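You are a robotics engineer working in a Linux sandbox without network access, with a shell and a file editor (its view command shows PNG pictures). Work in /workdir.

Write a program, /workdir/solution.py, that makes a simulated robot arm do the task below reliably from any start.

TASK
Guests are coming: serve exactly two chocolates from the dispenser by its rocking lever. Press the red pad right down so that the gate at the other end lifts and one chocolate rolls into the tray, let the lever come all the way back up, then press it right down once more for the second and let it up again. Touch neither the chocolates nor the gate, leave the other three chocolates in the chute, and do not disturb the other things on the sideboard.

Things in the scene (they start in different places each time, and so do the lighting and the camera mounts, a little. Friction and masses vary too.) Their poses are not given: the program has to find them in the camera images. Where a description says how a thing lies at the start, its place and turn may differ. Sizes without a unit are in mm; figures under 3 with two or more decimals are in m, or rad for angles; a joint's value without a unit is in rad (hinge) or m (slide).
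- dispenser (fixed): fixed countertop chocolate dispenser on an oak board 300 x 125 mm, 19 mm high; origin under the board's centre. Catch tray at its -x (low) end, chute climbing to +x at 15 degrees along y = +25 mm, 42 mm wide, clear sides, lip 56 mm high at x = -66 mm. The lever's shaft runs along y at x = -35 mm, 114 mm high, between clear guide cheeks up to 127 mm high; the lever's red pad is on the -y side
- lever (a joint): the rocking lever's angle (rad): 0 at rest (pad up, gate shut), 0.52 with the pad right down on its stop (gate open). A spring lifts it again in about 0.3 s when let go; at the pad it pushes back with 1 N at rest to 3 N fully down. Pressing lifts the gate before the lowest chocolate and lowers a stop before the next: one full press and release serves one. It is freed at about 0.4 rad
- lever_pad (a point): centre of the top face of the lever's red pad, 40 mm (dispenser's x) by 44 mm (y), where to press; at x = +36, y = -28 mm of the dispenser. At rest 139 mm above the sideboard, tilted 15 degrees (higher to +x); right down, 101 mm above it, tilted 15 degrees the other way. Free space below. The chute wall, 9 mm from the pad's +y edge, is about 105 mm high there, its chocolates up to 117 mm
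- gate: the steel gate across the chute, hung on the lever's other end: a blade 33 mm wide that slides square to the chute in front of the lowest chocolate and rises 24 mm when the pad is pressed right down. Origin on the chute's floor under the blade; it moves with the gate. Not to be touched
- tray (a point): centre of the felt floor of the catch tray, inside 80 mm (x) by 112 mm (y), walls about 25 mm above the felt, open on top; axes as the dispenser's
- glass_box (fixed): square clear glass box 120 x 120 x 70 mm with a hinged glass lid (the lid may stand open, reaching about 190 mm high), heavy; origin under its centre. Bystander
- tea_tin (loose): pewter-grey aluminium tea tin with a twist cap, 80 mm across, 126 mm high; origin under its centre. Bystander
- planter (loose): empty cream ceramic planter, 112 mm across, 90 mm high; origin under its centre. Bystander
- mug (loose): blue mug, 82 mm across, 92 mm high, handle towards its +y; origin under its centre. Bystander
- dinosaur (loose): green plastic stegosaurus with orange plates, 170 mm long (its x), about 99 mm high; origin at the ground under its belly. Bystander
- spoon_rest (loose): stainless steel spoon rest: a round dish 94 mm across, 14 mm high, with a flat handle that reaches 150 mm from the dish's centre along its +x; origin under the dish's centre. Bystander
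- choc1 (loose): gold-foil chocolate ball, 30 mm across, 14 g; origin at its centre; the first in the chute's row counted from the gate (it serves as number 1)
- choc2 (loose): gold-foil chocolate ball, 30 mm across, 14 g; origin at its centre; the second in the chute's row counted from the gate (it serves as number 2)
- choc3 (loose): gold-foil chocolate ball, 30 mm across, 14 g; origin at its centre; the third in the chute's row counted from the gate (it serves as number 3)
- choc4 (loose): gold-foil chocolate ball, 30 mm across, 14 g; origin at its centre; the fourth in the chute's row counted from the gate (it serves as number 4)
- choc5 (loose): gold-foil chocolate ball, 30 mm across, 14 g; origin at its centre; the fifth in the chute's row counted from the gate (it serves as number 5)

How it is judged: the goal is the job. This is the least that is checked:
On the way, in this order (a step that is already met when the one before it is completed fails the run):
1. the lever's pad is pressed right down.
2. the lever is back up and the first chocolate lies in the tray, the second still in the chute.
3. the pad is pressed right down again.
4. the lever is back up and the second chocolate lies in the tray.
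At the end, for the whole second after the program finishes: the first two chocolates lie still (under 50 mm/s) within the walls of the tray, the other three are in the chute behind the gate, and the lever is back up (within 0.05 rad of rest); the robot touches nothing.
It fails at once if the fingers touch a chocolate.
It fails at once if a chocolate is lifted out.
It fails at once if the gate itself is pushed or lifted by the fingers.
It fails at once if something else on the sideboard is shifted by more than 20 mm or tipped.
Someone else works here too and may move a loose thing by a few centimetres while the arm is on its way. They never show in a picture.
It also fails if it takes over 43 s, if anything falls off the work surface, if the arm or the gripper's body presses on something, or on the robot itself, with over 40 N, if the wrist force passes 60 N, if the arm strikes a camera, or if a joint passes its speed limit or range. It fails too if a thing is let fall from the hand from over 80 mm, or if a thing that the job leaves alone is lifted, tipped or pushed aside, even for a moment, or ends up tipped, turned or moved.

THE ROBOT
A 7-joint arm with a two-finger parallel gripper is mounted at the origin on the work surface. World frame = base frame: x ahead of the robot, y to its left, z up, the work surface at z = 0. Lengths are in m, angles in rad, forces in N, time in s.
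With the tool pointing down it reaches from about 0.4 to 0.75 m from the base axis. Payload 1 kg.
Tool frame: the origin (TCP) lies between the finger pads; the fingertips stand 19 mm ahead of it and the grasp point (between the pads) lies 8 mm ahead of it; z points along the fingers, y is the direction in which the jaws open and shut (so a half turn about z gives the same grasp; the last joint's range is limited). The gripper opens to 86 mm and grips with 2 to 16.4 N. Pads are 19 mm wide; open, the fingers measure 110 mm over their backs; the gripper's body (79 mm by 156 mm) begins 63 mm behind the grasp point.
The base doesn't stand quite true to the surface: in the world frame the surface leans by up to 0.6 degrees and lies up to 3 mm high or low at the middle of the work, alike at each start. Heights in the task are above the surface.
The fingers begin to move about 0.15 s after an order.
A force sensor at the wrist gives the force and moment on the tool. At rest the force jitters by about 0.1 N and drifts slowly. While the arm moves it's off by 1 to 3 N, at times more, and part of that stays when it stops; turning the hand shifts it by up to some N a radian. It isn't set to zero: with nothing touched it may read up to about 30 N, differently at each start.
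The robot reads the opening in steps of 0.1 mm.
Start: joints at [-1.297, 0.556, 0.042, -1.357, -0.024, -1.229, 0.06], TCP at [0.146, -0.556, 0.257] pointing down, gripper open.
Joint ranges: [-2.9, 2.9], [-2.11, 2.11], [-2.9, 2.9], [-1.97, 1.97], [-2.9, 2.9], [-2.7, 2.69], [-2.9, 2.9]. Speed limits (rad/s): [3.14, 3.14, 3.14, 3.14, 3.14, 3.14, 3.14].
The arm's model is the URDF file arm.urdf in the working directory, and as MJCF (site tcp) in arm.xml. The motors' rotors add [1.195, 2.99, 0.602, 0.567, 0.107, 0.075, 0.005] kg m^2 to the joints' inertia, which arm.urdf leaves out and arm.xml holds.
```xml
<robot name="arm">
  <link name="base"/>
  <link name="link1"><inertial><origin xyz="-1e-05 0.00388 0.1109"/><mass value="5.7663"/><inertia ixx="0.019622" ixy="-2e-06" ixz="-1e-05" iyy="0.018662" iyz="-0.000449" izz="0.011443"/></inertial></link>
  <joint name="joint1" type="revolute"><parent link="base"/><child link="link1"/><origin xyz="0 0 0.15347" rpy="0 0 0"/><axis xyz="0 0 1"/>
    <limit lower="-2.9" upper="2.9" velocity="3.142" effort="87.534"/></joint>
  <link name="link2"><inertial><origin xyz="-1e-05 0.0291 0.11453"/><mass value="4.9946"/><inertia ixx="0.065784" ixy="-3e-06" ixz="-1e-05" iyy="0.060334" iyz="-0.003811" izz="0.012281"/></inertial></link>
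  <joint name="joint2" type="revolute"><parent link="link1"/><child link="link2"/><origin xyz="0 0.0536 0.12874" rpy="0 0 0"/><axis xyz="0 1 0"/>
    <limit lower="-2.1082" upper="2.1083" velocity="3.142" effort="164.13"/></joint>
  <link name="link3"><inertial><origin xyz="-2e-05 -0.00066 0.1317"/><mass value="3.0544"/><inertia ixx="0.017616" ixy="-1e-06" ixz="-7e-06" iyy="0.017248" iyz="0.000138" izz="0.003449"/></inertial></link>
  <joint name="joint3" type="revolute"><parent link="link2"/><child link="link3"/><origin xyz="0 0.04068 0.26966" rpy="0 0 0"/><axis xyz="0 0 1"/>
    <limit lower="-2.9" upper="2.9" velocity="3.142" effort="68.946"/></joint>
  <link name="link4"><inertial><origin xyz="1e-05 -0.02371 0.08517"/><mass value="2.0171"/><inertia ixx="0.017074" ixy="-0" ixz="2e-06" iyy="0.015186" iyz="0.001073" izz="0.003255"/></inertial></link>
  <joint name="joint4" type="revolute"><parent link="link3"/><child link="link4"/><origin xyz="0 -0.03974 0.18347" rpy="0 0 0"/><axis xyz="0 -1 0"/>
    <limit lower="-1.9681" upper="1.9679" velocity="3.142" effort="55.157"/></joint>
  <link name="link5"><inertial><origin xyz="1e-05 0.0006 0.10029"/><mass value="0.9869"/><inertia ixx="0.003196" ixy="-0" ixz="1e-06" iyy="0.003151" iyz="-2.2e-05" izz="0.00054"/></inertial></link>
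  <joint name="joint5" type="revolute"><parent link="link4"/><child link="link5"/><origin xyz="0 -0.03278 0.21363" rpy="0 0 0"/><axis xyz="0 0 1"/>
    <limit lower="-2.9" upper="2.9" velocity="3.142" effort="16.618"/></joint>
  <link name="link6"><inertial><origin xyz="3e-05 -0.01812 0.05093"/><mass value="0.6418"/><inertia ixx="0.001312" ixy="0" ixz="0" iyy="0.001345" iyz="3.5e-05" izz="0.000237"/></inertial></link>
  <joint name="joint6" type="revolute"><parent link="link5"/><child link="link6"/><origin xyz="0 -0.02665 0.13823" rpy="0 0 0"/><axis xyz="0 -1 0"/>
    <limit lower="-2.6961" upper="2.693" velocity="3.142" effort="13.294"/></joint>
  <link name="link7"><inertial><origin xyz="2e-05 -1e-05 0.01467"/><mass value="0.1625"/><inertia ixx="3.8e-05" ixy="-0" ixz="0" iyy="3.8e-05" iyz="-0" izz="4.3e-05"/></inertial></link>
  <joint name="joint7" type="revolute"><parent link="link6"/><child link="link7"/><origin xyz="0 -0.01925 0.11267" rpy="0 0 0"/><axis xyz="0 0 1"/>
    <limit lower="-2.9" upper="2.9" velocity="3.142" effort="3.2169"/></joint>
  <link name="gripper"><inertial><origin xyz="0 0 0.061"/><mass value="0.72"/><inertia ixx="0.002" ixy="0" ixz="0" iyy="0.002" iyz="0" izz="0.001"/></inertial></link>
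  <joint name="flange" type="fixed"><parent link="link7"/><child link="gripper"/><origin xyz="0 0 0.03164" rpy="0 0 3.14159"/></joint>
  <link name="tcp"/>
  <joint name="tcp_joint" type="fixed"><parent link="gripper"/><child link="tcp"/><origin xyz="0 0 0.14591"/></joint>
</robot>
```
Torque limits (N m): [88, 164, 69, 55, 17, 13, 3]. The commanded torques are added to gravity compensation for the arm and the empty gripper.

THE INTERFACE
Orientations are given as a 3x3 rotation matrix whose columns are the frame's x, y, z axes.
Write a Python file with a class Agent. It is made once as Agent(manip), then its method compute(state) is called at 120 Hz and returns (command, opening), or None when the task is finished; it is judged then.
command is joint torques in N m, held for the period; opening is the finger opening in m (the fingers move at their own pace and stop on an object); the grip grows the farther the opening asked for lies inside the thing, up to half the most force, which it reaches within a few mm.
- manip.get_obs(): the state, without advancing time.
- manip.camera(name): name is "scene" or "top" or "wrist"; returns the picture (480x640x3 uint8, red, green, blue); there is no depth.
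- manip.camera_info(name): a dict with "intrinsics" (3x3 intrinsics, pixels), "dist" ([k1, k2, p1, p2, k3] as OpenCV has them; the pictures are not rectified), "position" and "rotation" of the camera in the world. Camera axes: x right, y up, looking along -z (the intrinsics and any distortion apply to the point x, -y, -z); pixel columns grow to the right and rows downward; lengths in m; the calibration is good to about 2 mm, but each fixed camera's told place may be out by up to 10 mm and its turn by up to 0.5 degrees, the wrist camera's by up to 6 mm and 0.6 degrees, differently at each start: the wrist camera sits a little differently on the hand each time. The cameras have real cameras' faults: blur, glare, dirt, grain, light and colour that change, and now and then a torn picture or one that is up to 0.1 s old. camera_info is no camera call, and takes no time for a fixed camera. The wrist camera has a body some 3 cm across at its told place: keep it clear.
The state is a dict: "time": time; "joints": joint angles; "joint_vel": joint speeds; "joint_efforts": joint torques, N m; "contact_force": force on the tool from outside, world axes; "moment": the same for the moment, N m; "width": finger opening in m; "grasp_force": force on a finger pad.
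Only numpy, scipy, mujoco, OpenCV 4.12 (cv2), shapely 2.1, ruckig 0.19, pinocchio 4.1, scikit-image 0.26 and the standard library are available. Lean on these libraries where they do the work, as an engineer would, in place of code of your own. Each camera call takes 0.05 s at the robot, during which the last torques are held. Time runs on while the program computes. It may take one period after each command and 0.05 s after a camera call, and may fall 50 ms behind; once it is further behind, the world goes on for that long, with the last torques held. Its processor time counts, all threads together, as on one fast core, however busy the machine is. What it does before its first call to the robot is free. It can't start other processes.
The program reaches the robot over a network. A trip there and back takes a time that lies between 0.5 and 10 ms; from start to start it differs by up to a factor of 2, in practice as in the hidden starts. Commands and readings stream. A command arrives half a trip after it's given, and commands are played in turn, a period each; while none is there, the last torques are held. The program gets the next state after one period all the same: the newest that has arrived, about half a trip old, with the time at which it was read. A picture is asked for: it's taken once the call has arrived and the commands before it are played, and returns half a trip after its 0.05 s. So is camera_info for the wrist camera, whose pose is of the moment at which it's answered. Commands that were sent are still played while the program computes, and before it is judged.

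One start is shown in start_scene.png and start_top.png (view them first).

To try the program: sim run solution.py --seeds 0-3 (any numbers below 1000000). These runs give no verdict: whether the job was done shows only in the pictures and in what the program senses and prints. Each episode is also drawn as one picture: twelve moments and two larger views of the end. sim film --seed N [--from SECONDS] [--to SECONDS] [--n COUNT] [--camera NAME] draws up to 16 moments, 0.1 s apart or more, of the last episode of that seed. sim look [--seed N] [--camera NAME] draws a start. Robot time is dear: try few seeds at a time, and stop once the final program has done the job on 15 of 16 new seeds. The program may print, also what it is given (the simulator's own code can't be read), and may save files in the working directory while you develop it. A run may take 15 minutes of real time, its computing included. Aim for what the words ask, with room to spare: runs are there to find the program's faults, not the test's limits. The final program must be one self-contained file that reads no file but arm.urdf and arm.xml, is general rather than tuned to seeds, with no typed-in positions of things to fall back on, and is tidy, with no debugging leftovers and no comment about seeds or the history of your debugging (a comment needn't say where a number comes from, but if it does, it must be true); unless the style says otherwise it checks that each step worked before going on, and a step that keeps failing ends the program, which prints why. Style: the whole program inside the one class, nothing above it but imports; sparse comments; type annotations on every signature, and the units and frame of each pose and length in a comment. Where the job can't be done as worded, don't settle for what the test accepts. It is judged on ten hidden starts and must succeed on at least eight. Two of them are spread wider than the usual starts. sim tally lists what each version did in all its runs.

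```bash
cd /workdir; ls -la; cat arm.xml; sim --help; nproc
```

View /workdir/start_scene.png

View /workdir/start_top.png

```text
total 756
drwxr-xr-x  3 agent agent   4096 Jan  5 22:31 .
drwxr-xr-x 23 root  root    4096 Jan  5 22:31 ..
-rw-r--r--  1 agent agent   3485 Jan  1  1970 arm.urdf
-rw-r--r--  1 agent agent   2420 Jan  1  1970 arm.xml
drwxr-xr-x  2 agent agent   4096 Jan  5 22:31 pics
-rw-r--r--  1 agent agent 408966 Jan  1  1970 start_scene.png
-rw-r--r--  1 agent agent 343367 Jan  1  1970 start_top.png
<mujoco model="arm">
  <compiler angle="radian" eulerseq="XYZ"/>
  <worldbody>
    <body name="link1" pos="0 0 0.15347" euler="0 0 0">
      <joint name="joint1" axis="0 0 1" range="-2.9 2.9" armature="1.2"/>
      <inertial pos="-1e-05 0.00388 0.1109" mass="5.7663" fullinertia="0.019622 0.018662 0.011443 -2e-06 -1e-05 -0.000449"/>
      <body name="link2" pos="0 0.0536 0.12874" euler="0 0 0">
        <joint name="joint2" axis="0 1 0" range="-2.1082 2.1083" armature="2.99"/>
        <inertial pos="-1e-05 0.0291 0.11453" mass="4.9946" fullinertia="0.065784 0.060334 0.012281 -3e-06 -1e-05 -0.003811"/>
        <body name="link3" pos="0 0.04068 0.26966" euler="0 0 0">
          <joint name="joint3" axis="0 0 1" range="-2.9 2.9" armature="0.602"/>
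          <inertial pos="-2e-05 -0.00066 0.1317" mass="3.0544" fullinertia="0.017616 0.017248 0.003449 -1e-06 -7e-06 0.000138"/>
          <body name="link4" pos="0 -0.03974 0.18347" euler="0 0 0">
            <joint name="joint4" axis="0 -1 0" range="-1.9681 1.9679" armature="0.567"/>
            <inertial pos="1e-05 -0.02371 0.08517" mass="2.0171" fullinertia="0.017074 0.015186 0.003255 -0 2e-06 0.001073"/>
            <body name="link5" pos="0 -0.03278 0.21363" euler="0 0 0">
              <joint name="joint5" axis="0 0 1" range="-2.9 2.9" armature="0.107"/>
              <inertial pos="1e-05 0.0006 0.10029" mass="0.9869" fullinertia="0.003196 0.003151 0.00054 -0 1e-06 -2.2e-05"/>
              <body name="link6" pos="0 -0.02665 0.13823" euler="0 0 0">
                <joint name="joint6" axis="0 -1 0" range="-2.6961 2.693" armature="0.075"/>
                <inertial pos="3e-05 -0.01812 0.05093" mass="0.6418" fullinertia="0.001312 0.001345 0.000237 0 0 3.5e-05"/>
                <body name="link7" pos="0 -0.01925 0.11267" euler="0 0 0">
                  <joint name="joint7" axis="0 0 1" range="-2.9 2.9" armature="0.00458"/>
                  <inertial pos="2e-05 -1e-05 0.01467" mass="0.1625" fullinertia="3.8e-05 3.8e-05 4.3e-05 -0 0 -0"/>
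                  <body name="gripper" pos="0 0 0.03164" euler="0 0 3.14159">
                    <inertial pos="0 0 0.061" mass="0.72" diaginertia="0.002 0.002 0.001"/>
                    <site name="tcp" pos="0 0 0.14591"/>
                  </body>
                </body>
              </body>
            </body>
          </body>
        </body>
      </body>
    </body>
  </worldbody>
</mujoco>usage: sim [-h] {run,look,film,tally} ...

positional arguments:
  {run,look,film,tally}

options:
  -h, --help            show this help message and exit
4
```

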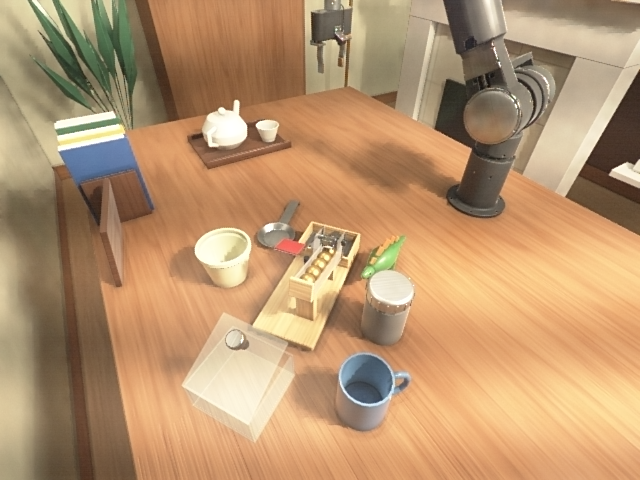

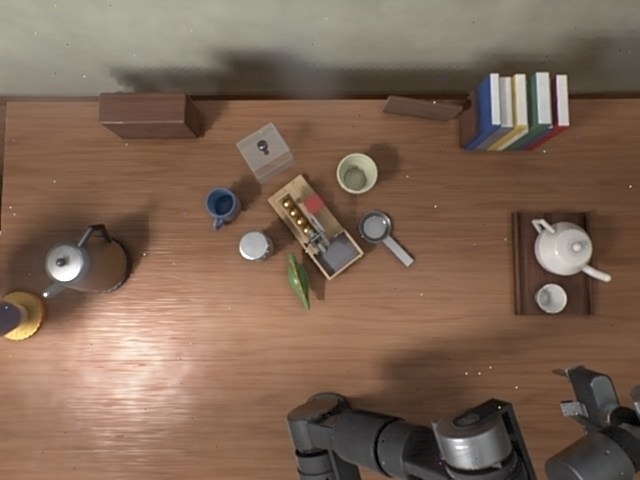

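```bash
cd /workdir; for c in run look film tally; do sim $c --help; done; for s in 1 2 3 4 5 6; do sim look --seed $s --camera top; done; sim look --seed 1 --camera wrist; ls pics
```

```text
usage: sim run [-h] [--seeds SEEDS] [--film] program

positional arguments:
  program

options:
  -h, --help     show this help message and exit
  --seeds SEEDS
  --film
usage: sim look [-h] [--seed SEED] [--camera CAMERA]

options:
  -h, --help       show this help message and exit
  --seed SEED
  --camera CAMERA
usage: sim film [-h] [--seed SEED] [--from START] [--to STOP] [--n N]
                [--camera CAMERA]

options:
  -h, --help       show this help message and exit
  --seed SEED
  --from START
  --to STOP
  --n N
  --camera CAMERA
usage: sim tally [-h] [program]

positional arguments:
  program

options:
  -h, --help  show this help message and exit
picture: /workdir/pics/look_1.png
picture: /workdir/pics/look_2.png
picture: /workdir/pics/look_3.png
picture: /workdir/pics/look_4.png
picture: /workdir/pics/look_5.png
picture: /workdir/pics/look_6.png
picture: /workdir/pics/look_7.png
look_1.png
look_2.png
look_3.png
look_4.png
look_5.png
look_6.png
look_7.png
```

```bash
cd /workdir; python3 -c "
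import cv2,numpy as np
im=[cv2.imread(f'pics/look_{i}.png') for i in range(1,8)]
print([i.shape for i in im])
cv2.imwrite('m.png',np.vstack([np.hstack(im[0:3]),np.hstack(im[3:6])]))"
```

View /workdir/m.png

View /workdir/pics/look_7.png

```text
[(480, 640, 3), (480, 640, 3), (480, 640, 3), (480, 640, 3), (480, 640, 3), (480, 640, 3), (480, 640, 3)]
```

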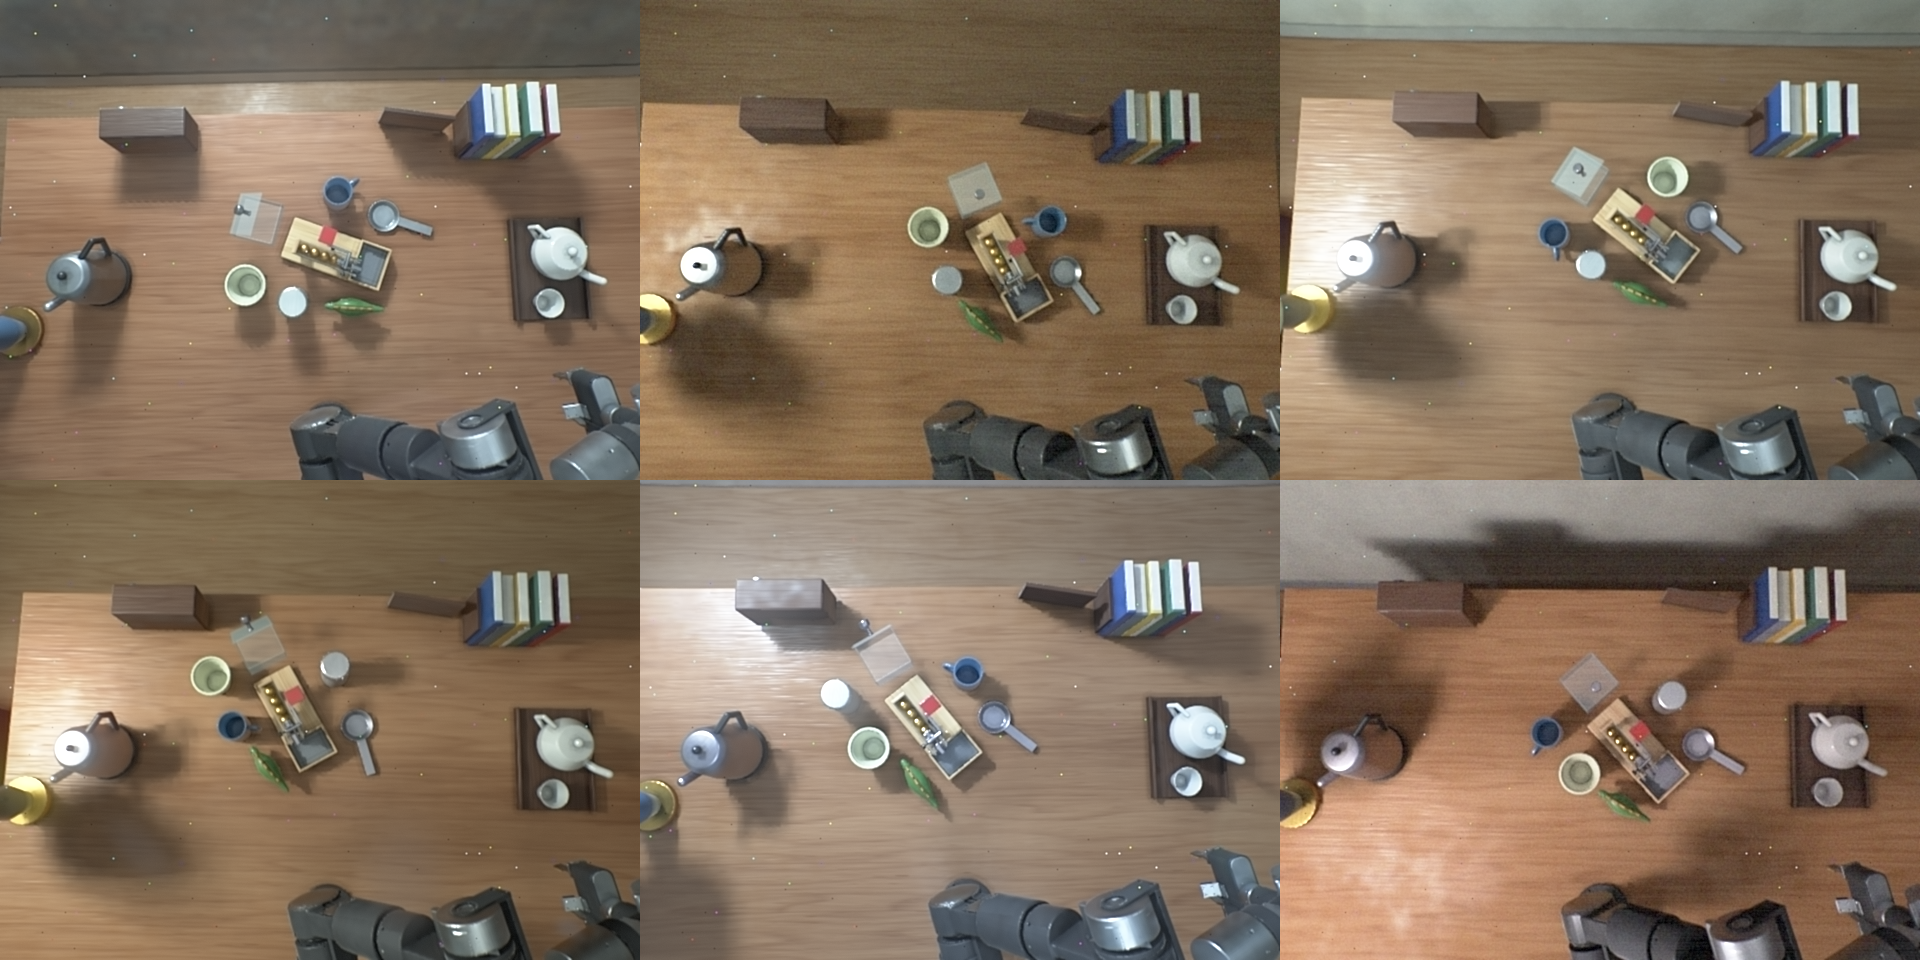

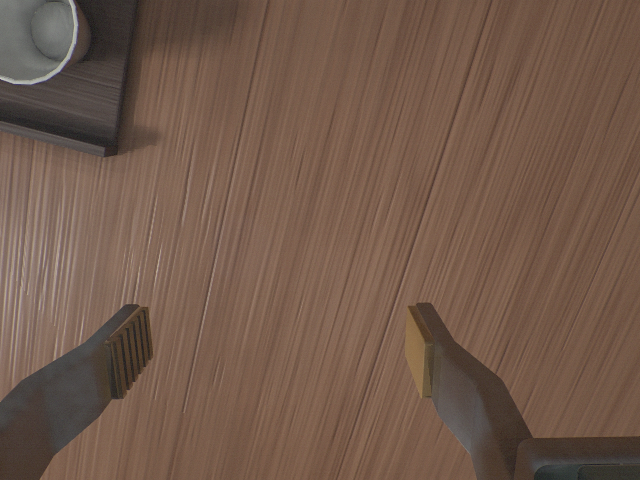

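```bash
cd /workdir; mkdir -p d; cat > probe.py <<'E'
import numpy as np, mujoco
np.set_printoptions(precision=4,suppress=True)
class Agent:
    def __init__(s,m):
        s.m=m
    def compute(s,st):
        print(st)
        for n in ['scene','top','wrist']:
            c=s.m.camera_info(n);print(n,c)
        M=mujoco.MjModel.from_xml_path('arm.xml');D=mujoco.MjData(M);D.qpos[:]=st['joints'];mujoco.mj_forward(M,D)
        R=D.site_xmat[0].reshape(3,3);p=D.site_xpos[0]
        print(p,R);print(R.T@(c['position']-p),R.T@c['rotation'])
        return None
E
sim run probe.py --seeds 1
```

```text
seed 1: ran (1.3 s)
  peaks (forces smoothed over 0.04 s; joint_speed as a share of its limit): {'wrist_N': 0.47, 'joint_speed': 0.01}
  printed:
    {'time': 0.0, 'joints': array([-1.2973,  0.5661,  0.0437, -1.3664, -0.0215, -1.2293,  0.0603]), 'joint_vel': array([-0.0008, -0.    ,  0.0011,  0.0008,  0.0006,  0.0008,  0.0004]), 'joint_efforts': array([ -0.039 , -29.2914,  -1.7022,   9.5608,  -0.5931,  -0.0178,
             0.0355]), 'contact_force': array([  2.1446, -13.5454,  -6.1606]), 'moment': array([ 0.0314, -0.0222,  0.0453]), 'grasp_force': 0.0, 'width': 0.085536}
    scene {'intrinsics': array([[348.6667,   0.    , 319.8333],
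           [  0.    , 348.6667, 239.8333],
           [  0.    ,   0.    ,   1.    ]]), 'dist': array([0., 0., 0., 0., 0.]), 'position': array([0.79  , 0.4528, 0.545 ]), 'rotation': array([[-0.8533, -0.3474,  0.3888],
           [ 0.5212, -0.5853,  0.6211],
           [ 0.0118,  0.7326,  0.6805]])}
    top {'intrinsics': array([[425.72,   0.  , 319.5 ],
           [  0.  , 425.72, 239.5 ],
           [  0.  ,   0.  ,   1.  ]]), 'dist': array([-0.05,  0.06,  0.  ,  0.  ,  0.  ]), 'position': array([0.41  , 0.0185, 1.2578]), 'rotation': array([[-0.02  ,  0.9943, -0.1047],
           [-0.9997, -0.0211, -0.0094],
           [-0.0116,  0.1045,  0.9945]])}
    wrist {'intrinsics': array([[463.71,   0.  , 320.42],
           [  0.  , 463.77, 239.98],
           [  0.  ,   0.  ,   1.  ]]), 'dist': array([ 0.0069, -0.0556, -0.0003,  0.0001,  0.0377]), 'position': array([ 0.153 , -0.6212,  0.3731]), 'rotation': array([[-0.9671,  0.2456,  0.0666],
           [-0.2544, -0.9309, -0.262 ],
           [-0.0023, -0.2703,  0.9628]])}
    [ 0.1462 -0.5519  0.2483] [[ 0.2548 -0.967  -0.003 ]
     [-0.9668 -0.2548  0.0196]
     [-0.0197 -0.0021 -0.9998]]
    [ 0.0663  0.0108 -0.1261] [[-0.0004  0.9679  0.2513]
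     [ 1.      0.0003  0.0003]
     [ 0.0002  0.2513 -0.9679]]
1 run
```

```bash
cd /workdir; cat > v.py <<'E'
import cv2,numpy as np
fs=['start_top.png']+[f'pics/look_{i}.png' for i in (1,2,4,5,6)]
rows=[[],[],[]]
for f in fs:
    im=cv2.imread(f); c=im[165:325,230:390]
    l=np.log(cv2.GaussianBlur(c,(0,0),0.8).astype(np.float32)+8); b,g,r=l[...,0],l[...,1],l[...,2]
    red=(r-g)-(g-b); yel=(g-b)-(r-g)*.5
    print(f,red.max(),np.percentile(red,[1,50,95]))
    for row,x in zip(rows,[c,cv2.cvtColor(np.clip(red*200+80,0,255).astype(np.uint8),8),cv2.cvtColor(np.clip(yel*250+50,0,255).astype(np.uint8),8)]): row.append(cv2.resize(x,None,fx=2,fy=2,interpolation=cv2.INTER_CUBIC))
cv2.imwrite('m.png',np.vstack([np.hstack(r) for r in rows]))
E
python3 v.py
```

View /workdir/m.png

```text
start_top.png 0.7363329 [-0.46619061  0.03938437  0.06936359]
pics/look_1.png 0.7768884 [-0.50410564 -0.00597405  0.04487658]
pics/look_2.png 0.6017976 [-0.55745849 -0.10562778 -0.06089926]
pics/look_4.png 0.6663084 [-0.58758254 -0.0542016  -0.00908735]
pics/look_5.png 0.7984209 [-0.50487125  0.00544262  0.05541811]
pics/look_6.png 0.91294575 [-0.30352045  0.03126574  0.11132987]
```

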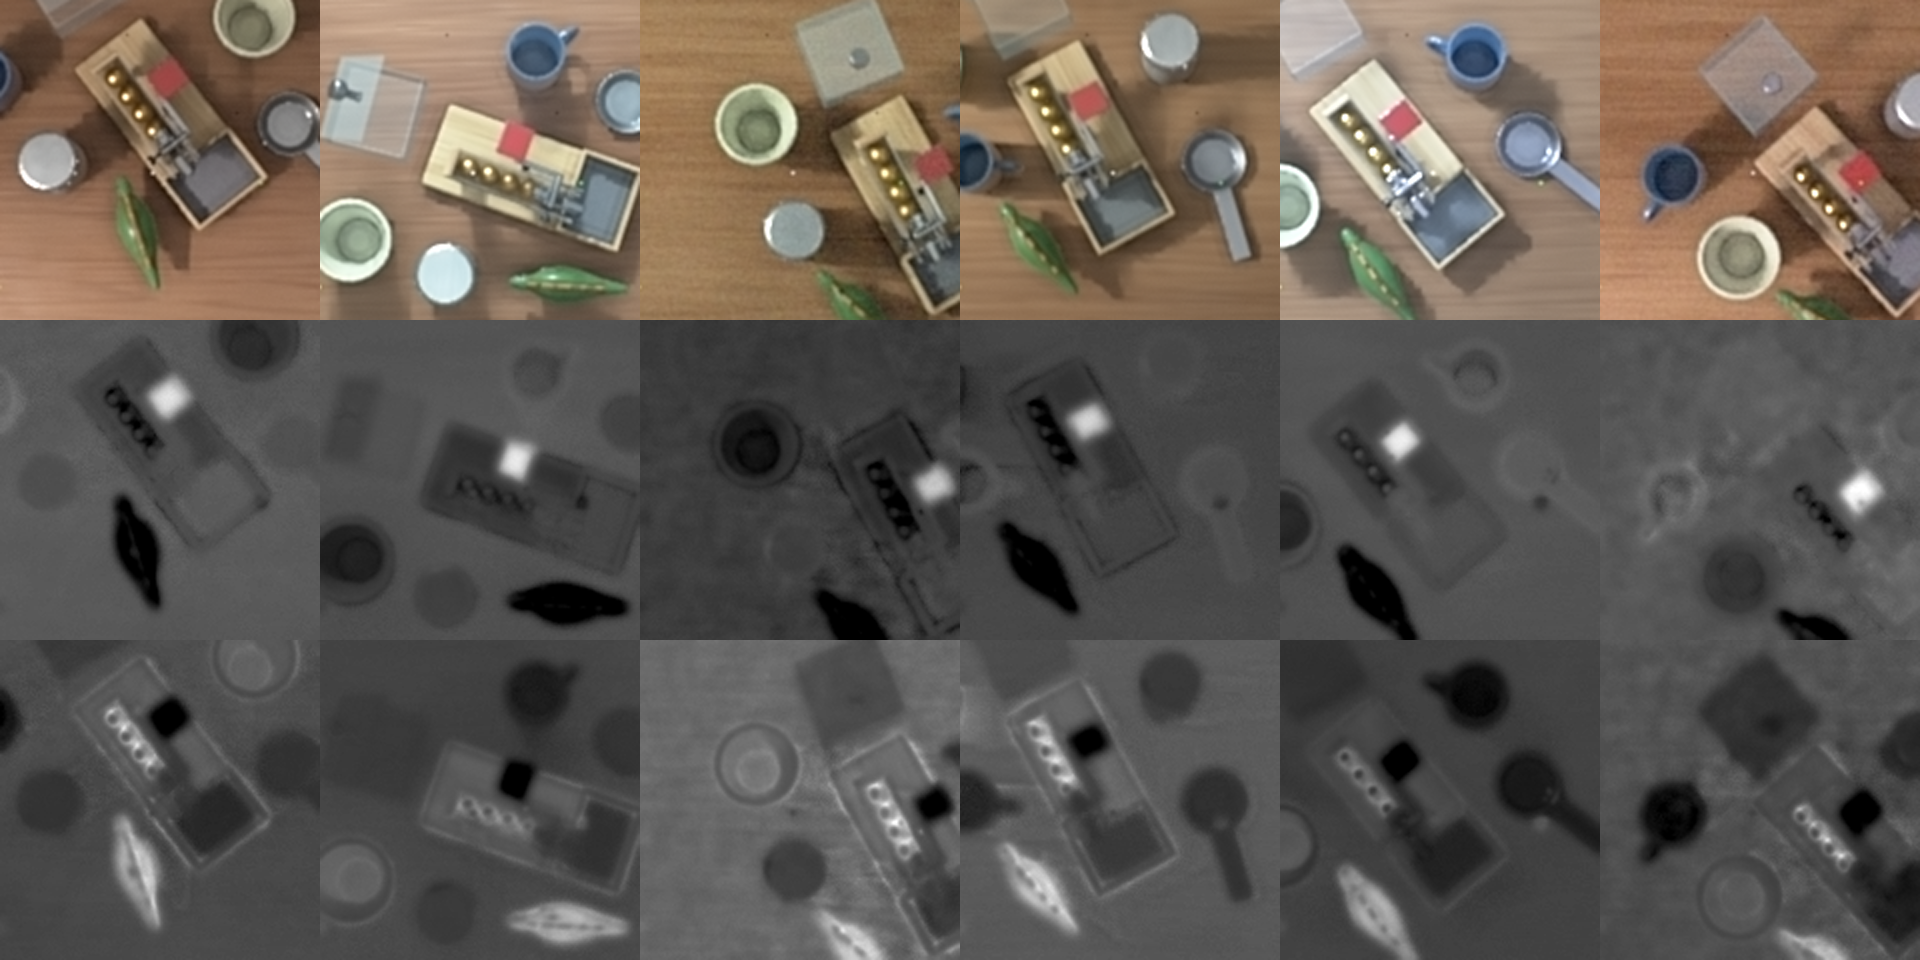

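```bash
cd /workdir; cat > dev1.py <<'E'
import pickle, time
import cv2, mujoco, numpy as np
from scipy.spatial.transform import Rotation
np.set_printoptions(precision=4,suppress=True,linewidth=150)
class Agent:
    DT=1/120
    PAD=np.array([.036,-.028,.139])
    def __init__(s,m):
        s.m=m; s.M=mujoco.MjModel.from_xml_path('arm.xml'); s.M.opt.gravity[:]=0; s.D=mujoco.MjData(s.M)
        s.st=m.get_obs(); s.q=s.st['joints'].copy(); s.I=np.zeros(7); s.g=s.job(); s.log=[]; s.pics=[]
    def compute(s,st):
        s.st=st
        r=next(s.g,None)
        if r is None:
            pickle.dump((s.log,s.pics),open(f'd/a_{s.tag}.pkl','wb')); return None
        return r,0.0
    def fk(s,q):
        s.D.qpos[:]=q; mujoco.mj_kinematics(s.M,s.D); mujoco.mj_comPos(s.M,s.D)
        J=np.zeros((6,7)); mujoco.mj_jacSite(s.M,s.D,J[:3],J[3:],0)
        return s.D.site_xpos[0].copy(),s.D.site_xmat[0].reshape(3,3).copy(),J
    def ik(s,p,R,q):
        q=q.copy()
        for _ in range(100):
            p0,R0,J=s.fk(q); e=np.r_[p-p0,Rotation.from_matrix(R@R0.T).as_rotvec(),-q[2]]
            if np.abs(e).max()<1e-6: break
            J=np.vstack([J,np.eye(7)[2]])
            d=np.linalg.solve(J.T@J+1e-5*np.eye(7),J.T@e); q+=d*min(1,.2/np.abs(d).max())
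        return q
    def servo(s,q,v,a):
        s.q=q; qm,vm=s.st['joints'],s.st['joint_vel']
        s.D.qpos[:]=qm; s.D.qvel[:]=v; mujoco.mj_forward(s.M,s.D)
        w=16; e=q-qm
        s.I+=e*s.DT
        acc=a+w*w*e+1.8*w*(v-vm)+w*w*3*s.I
        t=np.zeros(7); mujoco.mj_mulM(s.M,s.D,t,acc)
        t+=s.D.qfrc_bias
        s.log.append((dict(s.st),q.copy(),v.copy(),a.copy(),t.copy()))
        return t
    def move(s,q1,T):
        q0=s.q.copy(); n=int(T/s.DT)
        for i in range(1,n+1):
            u=i/n; d=q1-q0
            yield s.servo(q0+d*u**3*(10-15*u+6*u*u),d*30*u*u*(1-u)**2/T,d*60*u*(1-u)*(1-2*u)/T**2)
    def hold(s,T):
        yield from s.move(s.q,T)
    def shot(s,n):
        im=s.m.camera(n); c=s.m.camera_info(n); s.pics.append((n,im,c,dict(s.st))); return im,c
    def proj(s,c,P):
        X=(P.reshape(-1,3)-c['position'])@c['rotation']*[1,-1,-1]
        return cv2.projectPoints(X,np.zeros(3),np.zeros(3),c['intrinsics'],c['dist'])[0].reshape(-1,2)
    def back(s,c,uv,z):
        n=cv2.undistortPoints(np.array(uv,float).reshape(-1,1,2),c['intrinsics'],c['dist']).reshape(-1,2)
        r=np.c_[n[:,0],-n[:,1],-np.ones(len(n))]@c['rotation'].T
        return c['position']+r*((z-c['position'][2])/r[:,2:])
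    def job(s):
        yield from s.hold(.1)
        im,c=s.shot('top'); s.shot('scene')
        l=np.log(cv2.GaussianBlur(im,(0,0),0.8).astype(np.float32)+8); r,g,b=l[...,0],l[...,1],l[...,2]
        red=r-2*g+b; red-=np.median(red[::4,::4]); yel=(g-b)-.5*(r-g)
        n,lab,stt,cen=cv2.connectedComponentsWithStats((red>.35).astype(np.uint8))
        best=None
        for i in range(1,n):
            if not 100<stt[i,4]<600: continue
            p=s.back(c,cen[i],.139)[0]
            for yaw in np.radians(np.arange(-180,180,3)):
                R=Rotation.from_euler('z',yaw).as_matrix()
                A=np.array([[x,.025,.092+.268*x] for x in np.linspace(-.01,.08,12)]); B=np.array([[x,y,.022] for x in(-.135,-.11,-.09) for y in(-.045,0,.045)])
                f=lambda P:(lambda u:yel[np.clip(u[:,1],0,479),np.clip(u[:,0],0,639)].mean())(s.proj(c,(P-s.PAD)@R.T+p).round().astype(int))
                sc=f(A)-f(B)
                if best is None or sc>best[0]: best=sc,yaw,p,R
        sc,yaw,p,R=best; print(sc,yaw,p); s.tag=f'{p[0]*1000:.0f}_{p[1]*1000:.0f}'; print(s.tag)
        o=p-R@s.PAD; Rt=np.c_[-R[:,1],-R[:,0],[0,0,-1]]
        yield from s.hold(.2)
        for k,P in enumerate([(-.07,.04,.29),(.0,.04,.25),(.038,-.03,.20)]):
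            q=s.ik(o+R@P,Rt,s.q); print(q)
            yield from s.move(q,1.2 if k else 2.5); yield from s.hold(.5); print(s.q-s.st['joints'])
            s.shot('wrist'); yield from s.hold(.1)
        s.shot('scene')
E
sim run dev1.py --seeds 1-2; ls d
```

```text
seed 1: ran (8.63 s)
  peaks (forces smoothed over 0.04 s; joint_speed as a share of its limit): {'wrist_N': 0.79, 'joint_speed': 0.29}
  printed:
    0.22514749 1.1519173063162575 [0.5409 0.0068 0.139 ]
    541_7
    [-0.0874  0.2602  0.     -1.7194  0.     -1.162   0.3315]
    [-0.0012  0.0002  0.0011  0.0007 -0.     -0.0009 -0.0119]
    [ 0.0554  0.3476  0.     -1.721   0.     -1.073   0.4742]
    [-0.0007 -0.0002  0.0008  0.0015  0.0001 -0.0016 -0.0136]
    [ 0.0588  0.5555  0.     -1.5424 -0.     -1.0437  0.4776]
    [-0.0007 -0.0006  0.0003 -0.0009  0.0001  0.0007 -0.0103]
seed 2: ran (8.67 s)
  peaks (forces smoothed over 0.04 s; joint_speed as a share of its limit): {'wrist_N': 0.84, 'joint_speed': 0.25}
  printed:
    0.39599544 0.5759586531581288 [ 0.5235 -0.1399  0.139 ]
    523_-140
    [-0.2828  0.2223  0.     -1.77    0.     -1.1493  0.7121]
    [-0.001   0.0002  0.0008  0.0007 -0.     -0.001  -0.0203]
    [-0.1694  0.3544  0.     -1.7108  0.     -1.0764  0.8254]
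    [-0.0006 -0.0004  0.0004 -0.0001  0.0001 -0.001  -0.0103]
    [-0.2166  0.5575  0.     -1.5388 -0.     -1.0453  0.7782]
    [ 0.0002 -0.0005 -0.0002 -0.0007  0.0001  0.0002 -0.0576]
seed 1 drawn, picture: /workdir/pics/film_3_1.png
seed 2 drawn, picture: /workdir/pics/film_3_2.png
2 run
a_523_-140.pkl
a_541_7.pkl
```

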